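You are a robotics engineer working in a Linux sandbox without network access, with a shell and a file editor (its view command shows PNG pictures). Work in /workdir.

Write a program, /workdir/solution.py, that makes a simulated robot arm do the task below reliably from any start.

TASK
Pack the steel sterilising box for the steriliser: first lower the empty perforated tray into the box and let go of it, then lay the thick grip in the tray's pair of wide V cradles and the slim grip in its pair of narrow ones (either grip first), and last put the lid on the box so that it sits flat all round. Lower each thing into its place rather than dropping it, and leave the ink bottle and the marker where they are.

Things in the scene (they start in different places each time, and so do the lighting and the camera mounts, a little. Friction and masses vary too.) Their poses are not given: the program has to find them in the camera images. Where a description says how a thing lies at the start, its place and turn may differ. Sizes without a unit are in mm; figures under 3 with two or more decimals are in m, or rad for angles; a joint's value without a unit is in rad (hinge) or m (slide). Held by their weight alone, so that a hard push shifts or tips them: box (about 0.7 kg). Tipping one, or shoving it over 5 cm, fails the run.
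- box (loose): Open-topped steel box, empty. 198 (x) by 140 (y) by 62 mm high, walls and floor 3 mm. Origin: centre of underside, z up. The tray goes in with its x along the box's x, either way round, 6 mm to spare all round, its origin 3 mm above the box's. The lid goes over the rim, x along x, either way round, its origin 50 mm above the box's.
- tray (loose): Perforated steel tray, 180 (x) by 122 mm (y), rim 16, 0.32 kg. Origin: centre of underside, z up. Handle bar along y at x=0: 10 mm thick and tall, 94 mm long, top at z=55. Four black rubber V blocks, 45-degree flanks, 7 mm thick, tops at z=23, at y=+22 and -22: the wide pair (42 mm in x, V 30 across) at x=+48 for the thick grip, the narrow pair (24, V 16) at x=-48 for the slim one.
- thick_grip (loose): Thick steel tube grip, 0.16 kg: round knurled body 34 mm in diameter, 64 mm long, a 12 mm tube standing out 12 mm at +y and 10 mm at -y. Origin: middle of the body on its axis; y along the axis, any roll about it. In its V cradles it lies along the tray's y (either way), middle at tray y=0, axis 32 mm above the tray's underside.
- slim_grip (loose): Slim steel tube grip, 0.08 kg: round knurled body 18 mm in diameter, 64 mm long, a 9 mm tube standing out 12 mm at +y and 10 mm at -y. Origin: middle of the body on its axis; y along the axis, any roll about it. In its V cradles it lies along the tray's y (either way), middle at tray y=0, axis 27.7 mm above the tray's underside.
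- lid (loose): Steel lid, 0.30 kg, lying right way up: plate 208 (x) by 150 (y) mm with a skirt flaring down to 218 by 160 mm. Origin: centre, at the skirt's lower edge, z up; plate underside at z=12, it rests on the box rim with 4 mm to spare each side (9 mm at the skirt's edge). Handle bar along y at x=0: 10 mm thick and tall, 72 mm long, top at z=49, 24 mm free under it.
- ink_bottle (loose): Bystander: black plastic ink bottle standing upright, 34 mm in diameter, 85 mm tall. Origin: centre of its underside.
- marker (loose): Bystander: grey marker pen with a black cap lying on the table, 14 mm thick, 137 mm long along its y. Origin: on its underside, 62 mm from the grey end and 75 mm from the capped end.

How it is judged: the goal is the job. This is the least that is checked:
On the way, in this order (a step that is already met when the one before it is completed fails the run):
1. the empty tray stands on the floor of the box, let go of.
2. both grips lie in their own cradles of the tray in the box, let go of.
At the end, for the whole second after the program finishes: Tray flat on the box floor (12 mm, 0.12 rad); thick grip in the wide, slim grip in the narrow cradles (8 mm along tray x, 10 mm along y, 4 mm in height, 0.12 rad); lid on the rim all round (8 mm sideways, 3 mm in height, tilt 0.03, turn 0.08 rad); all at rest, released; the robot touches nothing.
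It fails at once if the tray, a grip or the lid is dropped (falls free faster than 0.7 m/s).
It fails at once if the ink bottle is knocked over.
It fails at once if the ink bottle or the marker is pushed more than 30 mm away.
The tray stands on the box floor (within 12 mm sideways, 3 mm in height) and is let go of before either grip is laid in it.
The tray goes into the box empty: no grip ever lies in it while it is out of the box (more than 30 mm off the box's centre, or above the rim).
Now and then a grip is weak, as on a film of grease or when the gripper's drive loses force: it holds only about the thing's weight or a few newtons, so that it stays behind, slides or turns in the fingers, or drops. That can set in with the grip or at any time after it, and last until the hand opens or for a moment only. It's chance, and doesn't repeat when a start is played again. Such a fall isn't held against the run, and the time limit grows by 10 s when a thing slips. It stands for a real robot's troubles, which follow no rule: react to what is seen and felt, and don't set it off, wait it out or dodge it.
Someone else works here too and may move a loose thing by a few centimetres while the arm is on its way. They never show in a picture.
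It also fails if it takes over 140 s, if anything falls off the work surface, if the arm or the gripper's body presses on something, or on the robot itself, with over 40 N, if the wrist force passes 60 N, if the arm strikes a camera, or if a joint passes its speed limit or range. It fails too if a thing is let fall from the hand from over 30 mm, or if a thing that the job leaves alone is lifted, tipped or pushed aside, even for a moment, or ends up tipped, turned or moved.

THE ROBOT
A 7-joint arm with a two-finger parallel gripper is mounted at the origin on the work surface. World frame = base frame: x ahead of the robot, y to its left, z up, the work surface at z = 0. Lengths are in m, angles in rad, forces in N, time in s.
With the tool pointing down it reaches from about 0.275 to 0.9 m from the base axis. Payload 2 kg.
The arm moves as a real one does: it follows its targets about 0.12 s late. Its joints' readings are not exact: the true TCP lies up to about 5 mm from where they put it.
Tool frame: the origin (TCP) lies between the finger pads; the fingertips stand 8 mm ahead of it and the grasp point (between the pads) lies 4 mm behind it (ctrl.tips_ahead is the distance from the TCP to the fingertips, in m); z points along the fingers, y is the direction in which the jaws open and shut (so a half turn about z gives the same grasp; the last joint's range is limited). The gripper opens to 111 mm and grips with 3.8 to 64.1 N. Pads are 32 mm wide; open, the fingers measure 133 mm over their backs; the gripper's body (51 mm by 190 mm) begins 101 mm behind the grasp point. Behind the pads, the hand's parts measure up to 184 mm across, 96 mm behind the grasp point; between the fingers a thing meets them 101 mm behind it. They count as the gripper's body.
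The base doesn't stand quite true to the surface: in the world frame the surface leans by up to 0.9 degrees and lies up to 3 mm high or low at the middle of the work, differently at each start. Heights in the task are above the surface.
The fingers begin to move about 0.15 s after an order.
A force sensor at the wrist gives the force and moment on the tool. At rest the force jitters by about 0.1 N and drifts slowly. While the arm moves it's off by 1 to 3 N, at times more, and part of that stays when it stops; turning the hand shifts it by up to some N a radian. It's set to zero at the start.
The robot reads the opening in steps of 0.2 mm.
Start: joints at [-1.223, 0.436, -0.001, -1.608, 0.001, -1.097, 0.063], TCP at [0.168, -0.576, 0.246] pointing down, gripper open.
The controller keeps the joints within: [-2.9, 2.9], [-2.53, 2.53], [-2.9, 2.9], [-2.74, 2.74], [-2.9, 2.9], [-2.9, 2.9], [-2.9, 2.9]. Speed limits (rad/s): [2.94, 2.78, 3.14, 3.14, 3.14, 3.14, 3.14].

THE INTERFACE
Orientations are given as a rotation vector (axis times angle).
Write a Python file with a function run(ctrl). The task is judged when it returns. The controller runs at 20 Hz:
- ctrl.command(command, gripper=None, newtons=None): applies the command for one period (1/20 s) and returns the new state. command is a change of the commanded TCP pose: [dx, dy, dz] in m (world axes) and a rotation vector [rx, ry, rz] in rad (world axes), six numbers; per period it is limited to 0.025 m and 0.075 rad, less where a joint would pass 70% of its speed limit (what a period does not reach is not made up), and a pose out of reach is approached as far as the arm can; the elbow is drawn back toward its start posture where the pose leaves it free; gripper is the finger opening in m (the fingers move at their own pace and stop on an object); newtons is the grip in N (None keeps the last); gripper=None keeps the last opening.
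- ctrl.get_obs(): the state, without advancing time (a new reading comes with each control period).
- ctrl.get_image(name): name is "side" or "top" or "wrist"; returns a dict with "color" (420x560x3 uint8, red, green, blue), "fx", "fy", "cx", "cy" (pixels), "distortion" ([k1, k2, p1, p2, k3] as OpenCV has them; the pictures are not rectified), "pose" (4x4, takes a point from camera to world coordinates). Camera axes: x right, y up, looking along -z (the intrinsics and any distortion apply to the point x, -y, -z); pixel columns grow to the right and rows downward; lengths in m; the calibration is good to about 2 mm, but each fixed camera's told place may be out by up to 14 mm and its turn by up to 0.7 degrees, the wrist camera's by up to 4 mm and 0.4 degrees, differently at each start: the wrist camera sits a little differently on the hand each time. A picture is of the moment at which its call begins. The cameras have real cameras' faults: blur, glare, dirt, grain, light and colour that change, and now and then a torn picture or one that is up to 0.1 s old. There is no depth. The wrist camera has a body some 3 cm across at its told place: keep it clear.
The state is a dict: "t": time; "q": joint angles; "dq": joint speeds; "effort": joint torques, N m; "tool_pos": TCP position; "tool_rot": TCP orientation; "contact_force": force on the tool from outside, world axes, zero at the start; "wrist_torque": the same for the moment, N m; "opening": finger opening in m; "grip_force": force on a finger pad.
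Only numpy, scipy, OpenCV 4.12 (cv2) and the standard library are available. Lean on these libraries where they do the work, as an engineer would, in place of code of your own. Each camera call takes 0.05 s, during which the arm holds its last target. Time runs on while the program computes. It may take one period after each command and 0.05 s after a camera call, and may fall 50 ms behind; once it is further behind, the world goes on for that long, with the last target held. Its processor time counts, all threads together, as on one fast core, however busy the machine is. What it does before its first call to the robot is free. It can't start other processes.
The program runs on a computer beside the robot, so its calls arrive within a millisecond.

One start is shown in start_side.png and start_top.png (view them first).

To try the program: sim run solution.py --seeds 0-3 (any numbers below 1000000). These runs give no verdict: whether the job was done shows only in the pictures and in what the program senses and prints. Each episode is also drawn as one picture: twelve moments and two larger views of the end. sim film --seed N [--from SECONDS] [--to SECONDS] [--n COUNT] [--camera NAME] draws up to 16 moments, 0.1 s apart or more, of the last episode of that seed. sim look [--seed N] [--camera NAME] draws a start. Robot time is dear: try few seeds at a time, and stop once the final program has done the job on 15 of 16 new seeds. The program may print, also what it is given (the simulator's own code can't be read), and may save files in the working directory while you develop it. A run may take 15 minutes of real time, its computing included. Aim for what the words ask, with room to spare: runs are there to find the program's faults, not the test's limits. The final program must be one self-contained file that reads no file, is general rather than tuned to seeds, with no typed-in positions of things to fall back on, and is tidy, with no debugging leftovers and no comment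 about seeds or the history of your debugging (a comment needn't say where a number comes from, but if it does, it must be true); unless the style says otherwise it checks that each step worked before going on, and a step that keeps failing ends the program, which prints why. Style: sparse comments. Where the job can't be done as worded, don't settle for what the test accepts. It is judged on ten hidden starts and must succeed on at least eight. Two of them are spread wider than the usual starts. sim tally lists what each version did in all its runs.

View /workdir/start_side.png

View /workdir/start_top.png

```bash
cd /workdir; ls -la; sim --help; nproc; python3 -c "import cv2,scipy,numpy;print(cv2.__version__,scipy.__version__,numpy.__version__)"
```

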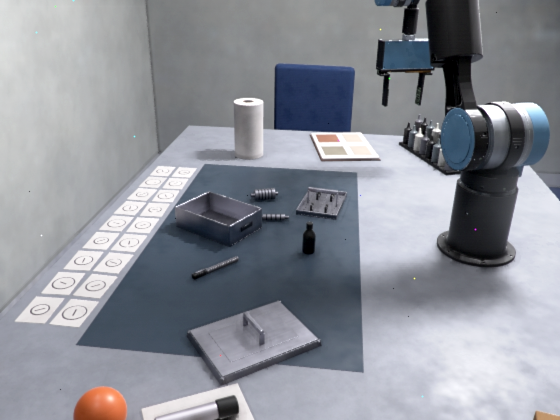

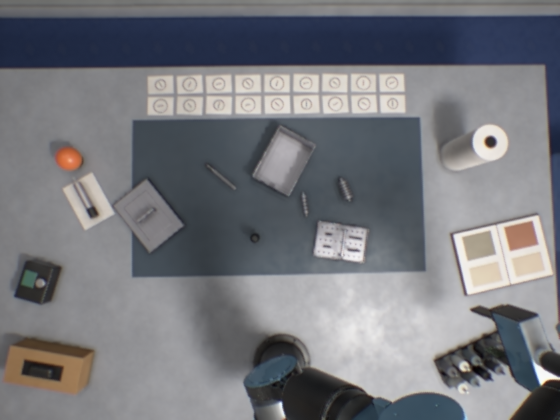

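```text
total 500
drwxr-xr-x  3 agent agent   4096 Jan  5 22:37 .
drwxr-xr-x 23 root  root    4096 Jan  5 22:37 ..
drwxr-xr-x  2 agent agent   4096 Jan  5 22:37 pics
-rw-r--r--  1 agent agent 271064 Jan  1  1970 start_side.png
-rw-r--r--  1 agent agent 222529 Jan  1  1970 start_top.png
usage: sim [-h] {run,look,film,tally} ...

positional arguments:
  {run,look,film,tally}

options:
  -h, --help            show this help message and exit
4
4.12.0 1.16.1 2.3.5
```

```bash
cd /workdir; for c in run look film tally; do sim $c --help; done; sim look --seed 1; ls pics
```

```text
usage: sim run [-h] [--seeds SEEDS] [--film] program

positional arguments:
  program

options:
  -h, --help     show this help message and exit
  --seeds SEEDS
  --film
usage: sim look [-h] [--seed SEED] [--camera CAMERA]

options:
  -h, --help       show this help message and exit
  --seed SEED
  --camera CAMERA
usage: sim film [-h] [--seed SEED] [--from START] [--to STOP] [--n N]
                [--camera CAMERA]

options:
  -h, --help       show this help message and exit
  --seed SEED
  --from START
  --to STOP
  --n N
  --camera CAMERA
usage: sim tally [-h] [program]

positional arguments:
  program

options:
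  -h, --help  show this help message and exit
picture: /workdir/pics/look_1.png
look_1.png
```

```bash
cd /workdir; for s in 0 2 3 4 5 6 7 8 9 10 11 12; do sim look --seed $s --camera top; done; sim look --seed 1 --camera wrist; ls pics; python3 -c "
import cv2,glob
for f in glob.glob('pics/*'): print(f,cv2.imread(f).shape)"
```

View /workdir/pics/look_1.png

```text
picture: /workdir/pics/look_2.png
picture: /workdir/pics/look_3.png
picture: /workdir/pics/look_4.png
picture: /workdir/pics/look_5.png
picture: /workdir/pics/look_6.png
picture: /workdir/pics/look_7.png
picture: /workdir/pics/look_8.png
picture: /workdir/pics/look_9.png
picture: /workdir/pics/look_10.png
picture: /workdir/pics/look_11.png
picture: /workdir/pics/look_12.png
picture: /workdir/pics/look_13.png
picture: /workdir/pics/look_14.png
look_1.png
look_10.png
look_11.png
look_12.png
look_13.png
look_14.png
look_2.png
look_3.png
look_4.png
look_5.png
look_6.png
look_7.png
look_8.png
look_9.png
pics/look_12.png (420, 560, 3)
pics/look_5.png (420, 560, 3)
pics/look_10.png (420, 560, 3)
pics/look_8.png (420, 560, 3)
pics/look_9.png (420, 560, 3)
pics/look_4.png (420, 560, 3)
pics/look_3.png (420, 560, 3)
pics/look_6.png (420, 560, 3)
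pics/look_7.png (420, 560, 3)
pics/look_14.png (420, 560, 3)
pics/look_13.png (420, 560, 3)
pics/look_11.png (420, 560, 3)
pics/look_1.png (420, 560, 3)
pics/look_2.png (420, 560, 3)
```

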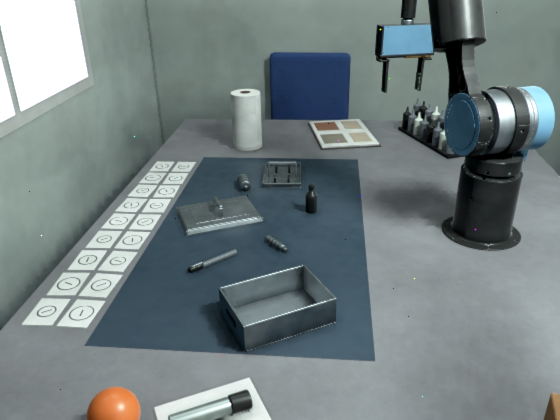

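```bash
cd /workdir; python3 -c "
import cv2,numpy as np
im=[cv2.imread(f'pics/look_{i}.png') for i in range(2,14)]
cv2.imwrite('m.png',np.vstack([np.hstack(im[i:i+3]) for i in range(0,12,3)]))"
```

View /workdir/m.png

View /workdir/pics/look_14.png

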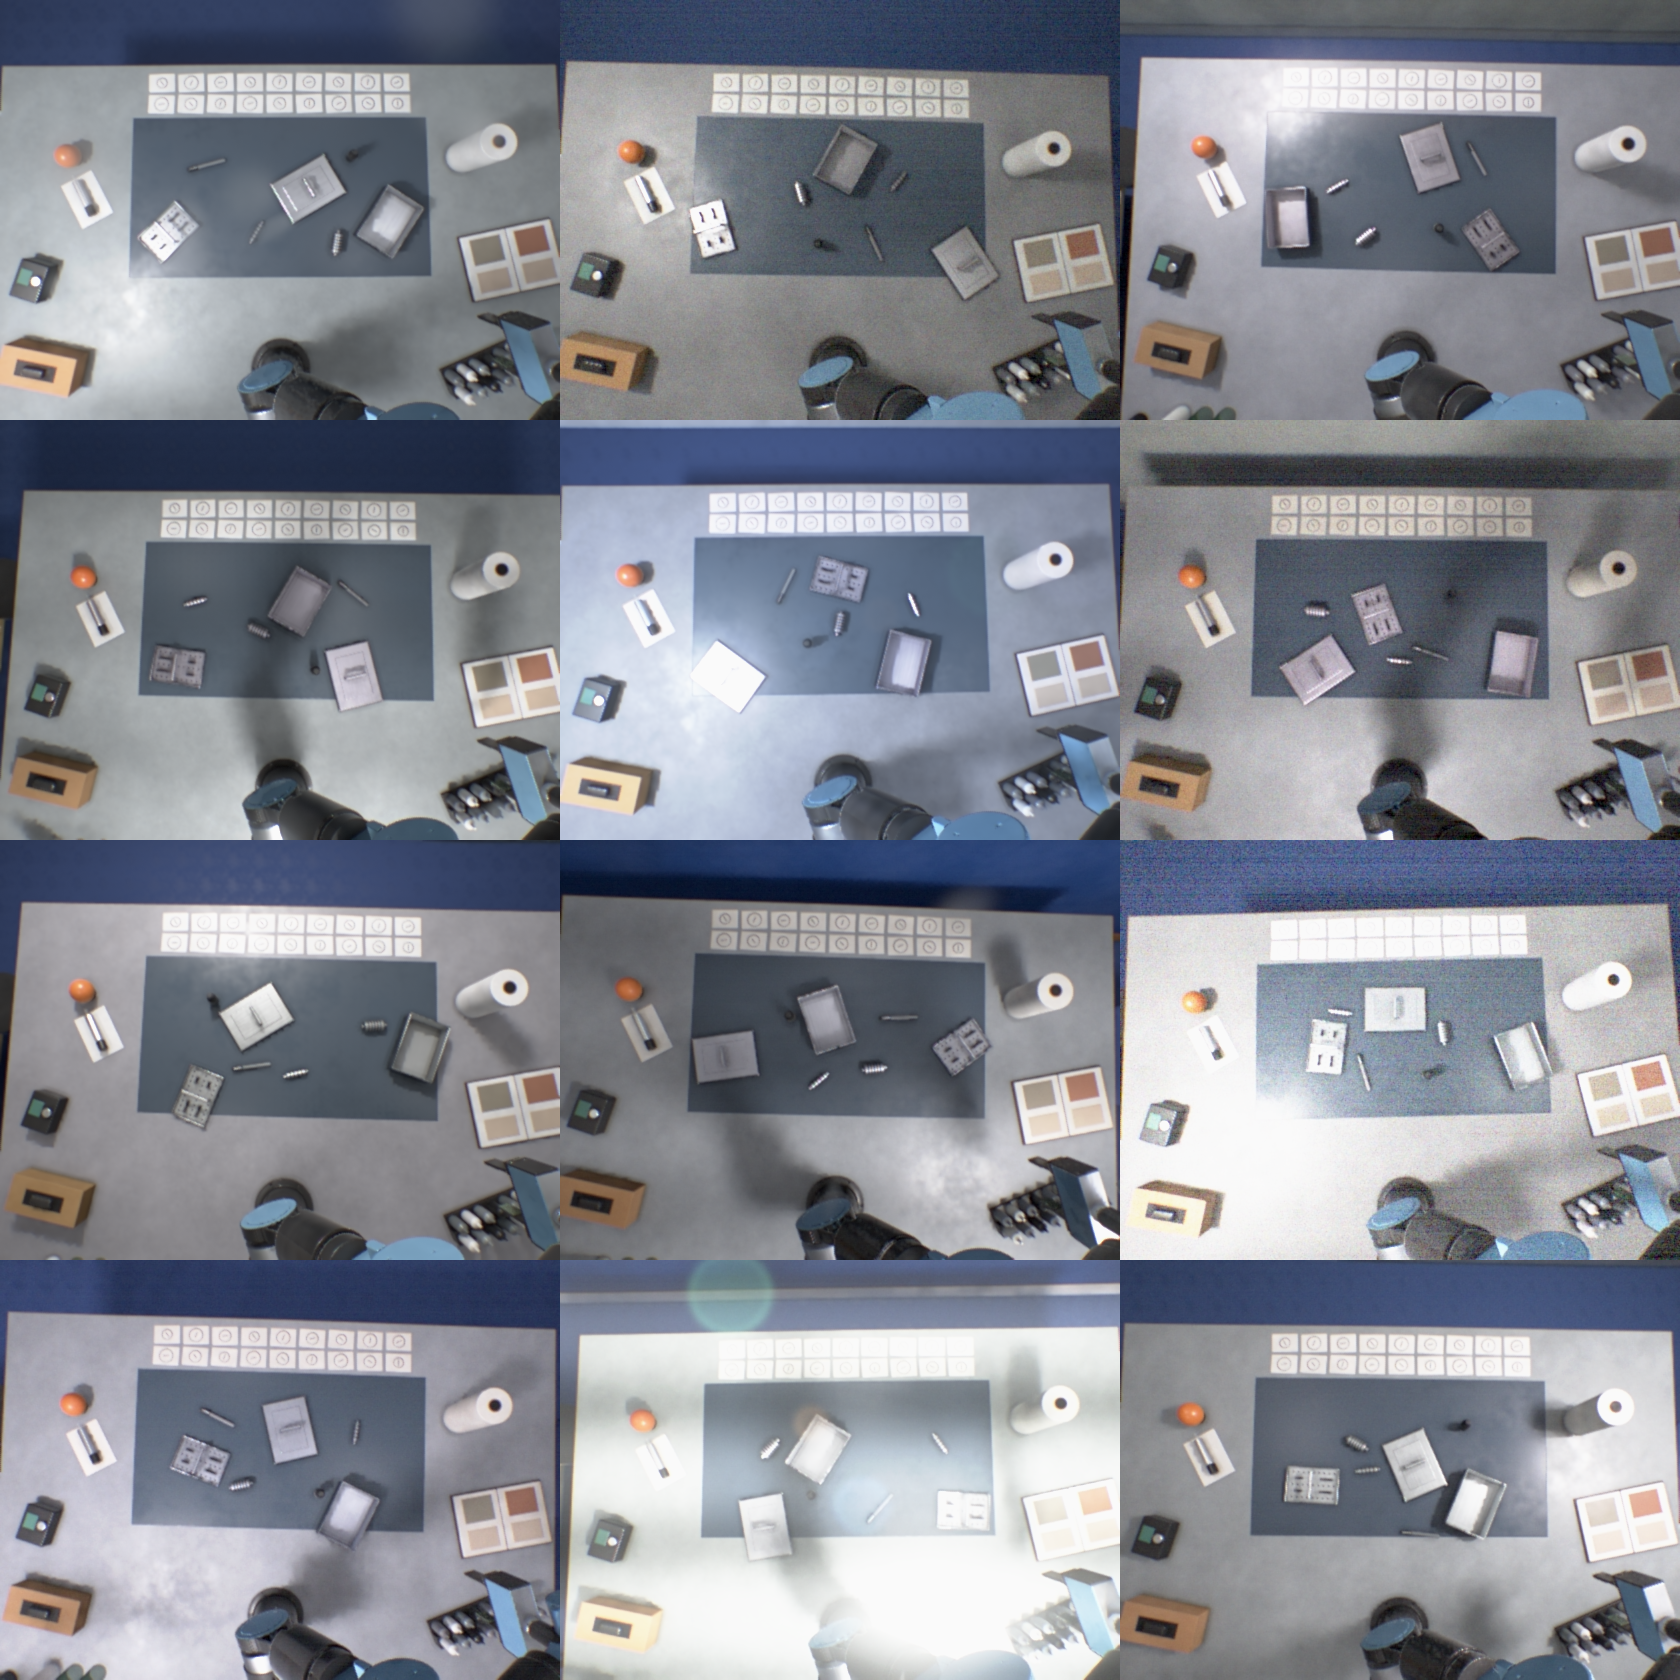

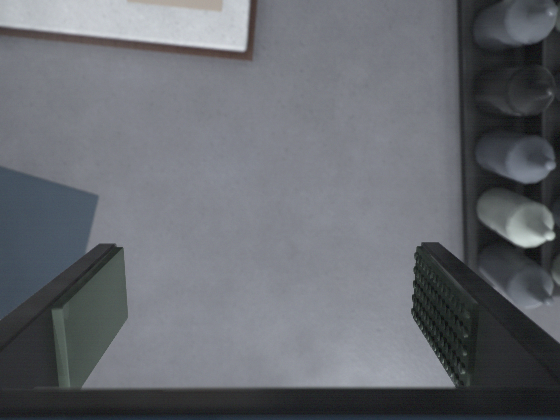

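```bash
cd /workdir; mkdir -p data; cat > probe.py <<'E'
import numpy as np, pickle, time, os
from scipy.spatial.transform import Rotation as R
np.set_printoptions(precision=4,suppress=True,linewidth=150)
def run(ctrl):
    print([a for a in dir(ctrl) if not a.startswith('_')], ctrl.tips_ahead)
    o=ctrl.get_obs(); print(o)
    D=[]
    for n in ['top','side','wrist']:
        for k in range(3):
            im=ctrl.get_image(n); D.append((n,im,ctrl.get_obs()))
        print(n,{k:v for k,v in im.items() if k!='color'})
    T=np.eye(4);T[:3,:3]=R.from_rotvec(o['tool_rot']).as_matrix();T[:3,3]=o['tool_pos']
    print(T);print(np.linalg.inv(T)@np.array(im['pose']))
    p=np.array(o['tool_pos']);r=R.from_rotvec(o['tool_rot'])
    yaw0=np.arctan2(T[1,0],T[0,0])-np.arctan2(p[1],p[0])
    print('yaw0',yaw0)
    yaw0=np.round(yaw0/np.pi)*np.pi
    L=[]
    for a,rad,z in [(-1.2,.55,.3),(-.8,.5,.3),(-.4,.5,.3),(0,.5,.3),(.4,.5,.3),(.8,.5,.3),(.8,.5,.18),(.4,.5,.18),(0,.55,.18),(-.4,.5,.18),(-.8,.5,.18)]:
        g=np.array([rad*np.cos(a),rad*np.sin(a),z]); gr=R.from_euler('z',a+yaw0)*R.from_euler('x',np.pi)
        d=g-p; w=(gr*r.inv()).as_rotvec(); N=24
        s=np.linspace(0,1,N+1);s=s**3*(10-15*s+6*s*s)
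        for ds in np.diff(s): L.append(ctrl.command(np.r_[d*ds,w*ds]))
        p,r=g,gr
        for k in range(8): o=ctrl.command(np.zeros(6));L.append(o)
        print(o['t'],g,o['tool_pos']-g,o['q'],o['contact_force'])
        D.append(('wrist',ctrl.get_image('wrist'),o))
    pickle.dump((D,L),open('data/probe_%d.pk'%time.time_ns(),'wb'))
E
time sim run probe.py --seeds 0; ls data
```

```text
seed 0: ran (19.9 s)
  peaks (forces smoothed over 0.04 s; joint_speed as a share of its limit): {'wrist_N': 1.21, 'joint_speed': 0.19}
  printed:
    ['MotionError', 'command', 'get_image', 'get_obs', 'tips_ahead'] 0.008
    {'t': 0.0, 'q': array([-1.2226,  0.437 , -0.0011, -1.6082,  0.0007, -1.0971,  0.063 ]), 'dq': array([-0.0027, -0.001 , -0.0021,  0.0001,  0.0013,  0.0048,  0.0005]), 'effort': array([ -0.177 , -38.8344,  -2.0527,  15.2978,  -0.7051,   0.0145,   0.0092]), 'tool_pos': array([ 0.1681, -0.5759,  0.2461]), 'tool_rot': array([-2.5129,  1.8846,  0.0008]), 'contact_force': array([0., 0., 0.]), 'wrist_torque': array([-0.0017, -0.0011, -0.0026]), 'grip_force': 0.0, 'opening': 0.111241}
    top {'fx': 342.6325, 'fy': 342.23875, 'cx': 279.8675, 'cy': 208.63375, 'distortion': array([-0.0539,  0.0591, -0.0008,  0.0007, -0.0192]), 'pose': array([[-0.013 ,  0.9978, -0.0651,  0.4701],
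           [-0.9999, -0.0135, -0.0059, -0.0058],
           [-0.0068,  0.065 ,  0.9979,  1.1878],
           [ 0.    ,  0.    ,  0.    ,  1.    ]])}
    side {'fx': 535.2666666666668, 'fy': 535.0216666666666, 'cx': 276.6183333333333, 'cy': 212.91833333333335, 'distortion': array([0., 0., 0., 0., 0.]), 'pose': array([[-0.9919,  0.0766, -0.1018,  0.3961],
           [-0.1254, -0.4463,  0.8861,  1.2702],
           [ 0.0225,  0.8916,  0.4523,  0.6803],
           [ 0.    ,  0.    ,  0.    ,  1.    ]])}
    wrist {'fx': 530.5124999999999, 'fy': 530.5124999999999, 'cx': 276.875, 'cy': 214.3125, 'distortion': array([0.0227, 0.    , 0.    , 0.    , 0.    ]), 'pose': array([[-0.96  ,  0.273 ,  0.0616,  0.1873],
           [-0.2799, -0.9362, -0.2125, -0.6418],
           [-0.0003, -0.2212,  0.9752,  0.4355],
           [ 0.    ,  0.    ,  0.    ,  1.    ]])}
    [[ 0.28   -0.96   -0.0001  0.1681]
     [-0.96   -0.28    0.0008 -0.5759]
     [-0.0007 -0.0001 -1.      0.2461]
     [ 0.      0.      0.      1.    ]]
    [[-0.0002  0.9754  0.2205  0.0685]
     [ 1.      0.0001  0.0002 -0.    ]
     [ 0.0002  0.2205 -0.9754 -0.1895]
     [ 0.      0.      0.      1.    ]]
    yaw0 -0.00014766465740057022
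    2.05 [ 0.1993 -0.5126  0.3   ] [-0.0005  0.0001  0.0004] [-1.1333  0.3052  0.0029 -1.6636 -0.0018 -1.1722  0.0704] [ 0.1207  0.1315 -0.507 ]
    3.7 [ 0.3484 -0.3587  0.3   ] [-0.0009 -0.0007  0.0003] [-0.8011  0.2021  0.0906 -1.7998 -0.0208 -1.1402  0.0978] [-0.6637  0.2697 -0.2149]
    5.35 [ 0.4605 -0.1947  0.3   ] [-0.0004 -0.0009  0.0005] [-0.4537  0.1914  0.1531 -1.8121 -0.0327 -1.1396  0.1117] [-0.6835  0.1814  0.2857]
    7.0 [0.5 0.  0.3] [-0.0001 -0.001   0.0005] [-0.0842  0.1858  0.189  -1.8192 -0.039  -1.1393  0.1193] [-1.1784  0.1477 -0.1044]
    8.65 [0.4605 0.1947 0.3   ] [ 0.0003 -0.0009  0.0005] [ 0.2984  0.1826  0.2095 -1.8233 -0.0424 -1.1391  0.1236] [-0.9488 -0.9411 -0.1785]
    10.3 [0.3484 0.3587 0.3   ] [ 0.0006 -0.0007  0.0005] [ 0.6885  0.1808  0.2212 -1.8256 -0.0442 -1.139   0.1261] [-0.7685 -1.0077  0.2087]
    11.95 [0.3484 0.3587 0.18  ] [-0.     -0.0002  0.0008] [ 0.8132  0.3307  0.0793 -1.9571 -0.0346 -0.8535  0.1109] [-0.4422 -0.8923 -0.313 ]
    13.6 [0.4605 0.1947 0.18  ] [-0.0006  0.0007  0.0001] [ 0.5562  0.3681 -0.1003 -1.9168  0.0484 -0.8587  0.0301] [-1.2424 -0.6533 -0.065 ]
    15.25 [0.55 0.   0.18] [-0.0001  0.0011  0.0006] [ 0.1904  0.46   -0.1629 -1.7774  0.0915 -0.9111 -0.0138] [-0.9592 -0.232   0.3277]
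    16.9 [ 0.4605 -0.1947  0.18  ] [0.0003 0.0008 0.0005] [-0.1416  0.4011 -0.2341 -1.8867  0.1193 -0.8663 -0.0368] [-0.3704  0.0703 -0.0285]
    18.55 [ 0.3484 -0.3587  0.18  ] [0.0006 0.0008 0.0005] [-0.5199  0.4097 -0.2632 -1.8797  0.1362 -0.8695 -0.0523] [-0.4309  0.1302  0.3717]
seed 0 drawn, picture: /workdir/pics/film_1_0.png
1 run
probe_1799214666103750354.pk

real	0m18.296s
user	0m0.024s
sys	0m0.008s
```

```bash
cd /workdir; mv data/probe_*.pk data/probe0.pk; python3 -c "
import cv2,numpy as np,pickle
D,L=pickle.load(open('data/probe0.pk','rb'))
im=[d[1]['color'][:,:,::-1] for d in D[10:]]+[D[0][1]['color'][:,:,::-1],D[3][1]['color'][:,:,::-1]]
cv2.imwrite('m.png',np.vstack([np.hstack(im[i:i+3]) for i in range(0,12,3)]))"
```

View /workdir/m.png

View /workdir/pics/film_1_0.png

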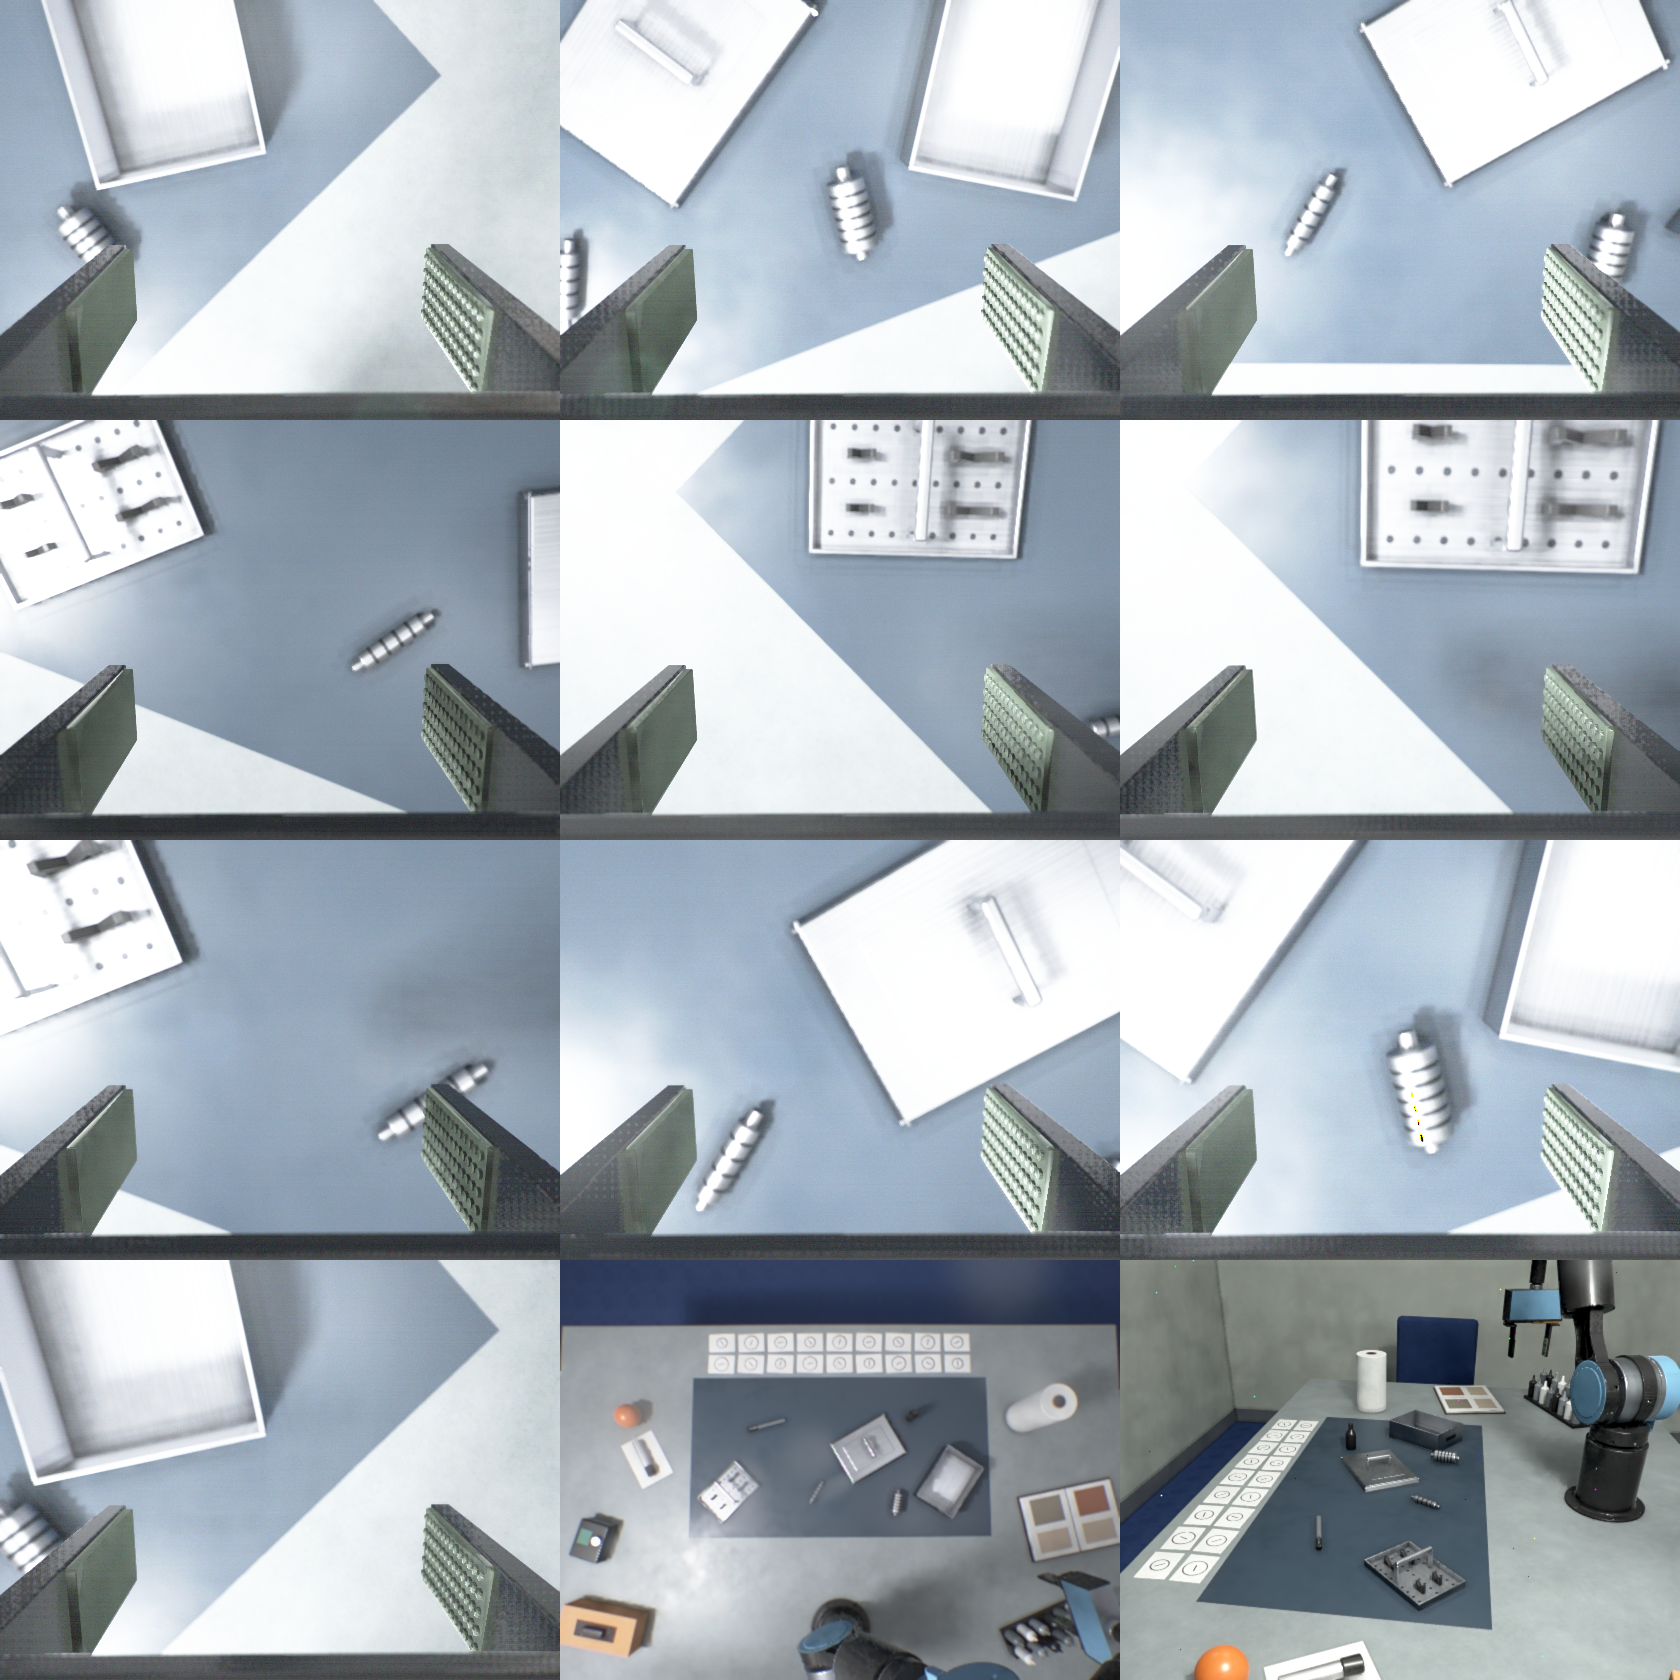

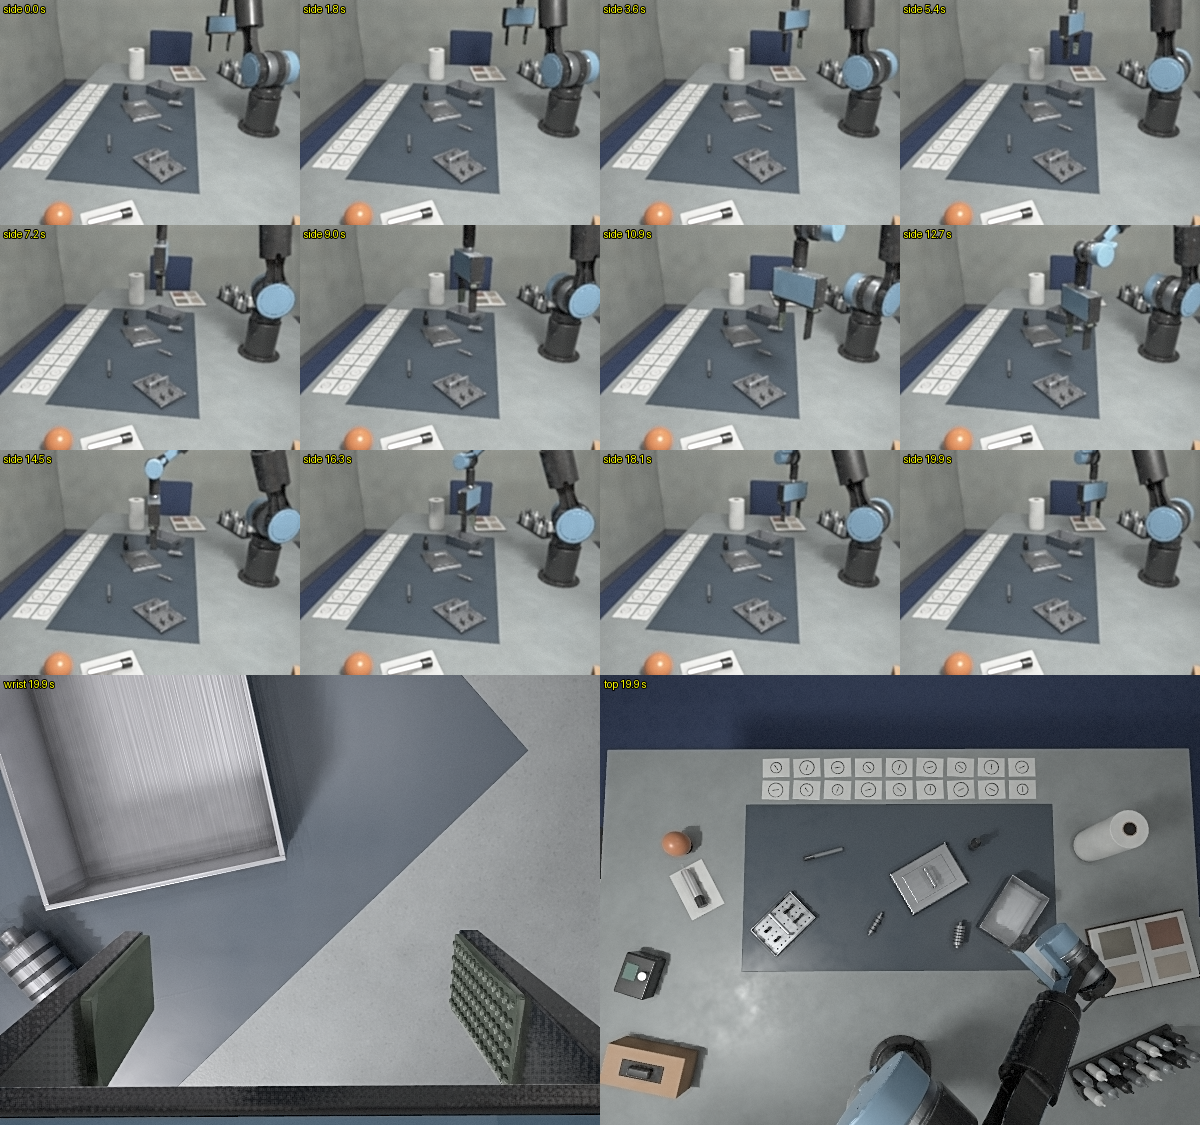

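```bash
cd /workdir; cat > z.py <<'E'
import cv2,numpy as np,pickle
D,L=pickle.load(open('data/probe0.pk','rb'))
def rect(im,c,z,half=.13,res=.0004):
    P=np.array(im['pose']);n=int(2*half/res)
    u=(np.arange(n)-n/2)*res
    d=P[:3,:3]@np.array([(c[0]-im['cx'])/im['fx'],-(c[1]-im['cy'])/im['fy'],-1]);o=P[:3,3]+d*(z-P[2,3])/d[2]
    ex=P[:3,0];ey=np.cross(ex,[0,0,1])
    W=o+u[None,:,None]*ex+u[:,None,None]*ey
    C=(W-P[:3,3])@P[:3,:3]
    return cv2.remap(im['color'][:,:,::-1].copy(),(im['cx']+im['fx']*C[...,0]/-C[...,2]).astype('f'),(im['cy']+im['fy']*C[...,1]/C[...,2]).astype('f'),cv2.INTER_CUBIC)
a=[rect(D[14][1],(360,60),.003),rect(D[17][1],(440,110),.014),rect(D[18][1],(300,250),.017,.065,.0002),rect(D[13][1],(395,220),.009,.065,.0002)]
cv2.imwrite('m.png',np.vstack([np.hstack(a[:2]),np.hstack(a[2:])]))
b=[D[6][1]['color'][220:,:,::-1],cv2.imread('pics/look_14.png')[220:]]
cv2.imwrite('m2.png',cv2.resize(np.vstack(b),None,fx=3,fy=3,interpolation=cv2.INTER_CUBIC))
E
python3 z.py; mkdir -p tops; for s in $(seq 0 47); do f=$(sim look --seed $s --camera top | cut -d' ' -f2); cp $f tops/$s.png; done
```

View /workdir/m.png

View /workdir/m2.png

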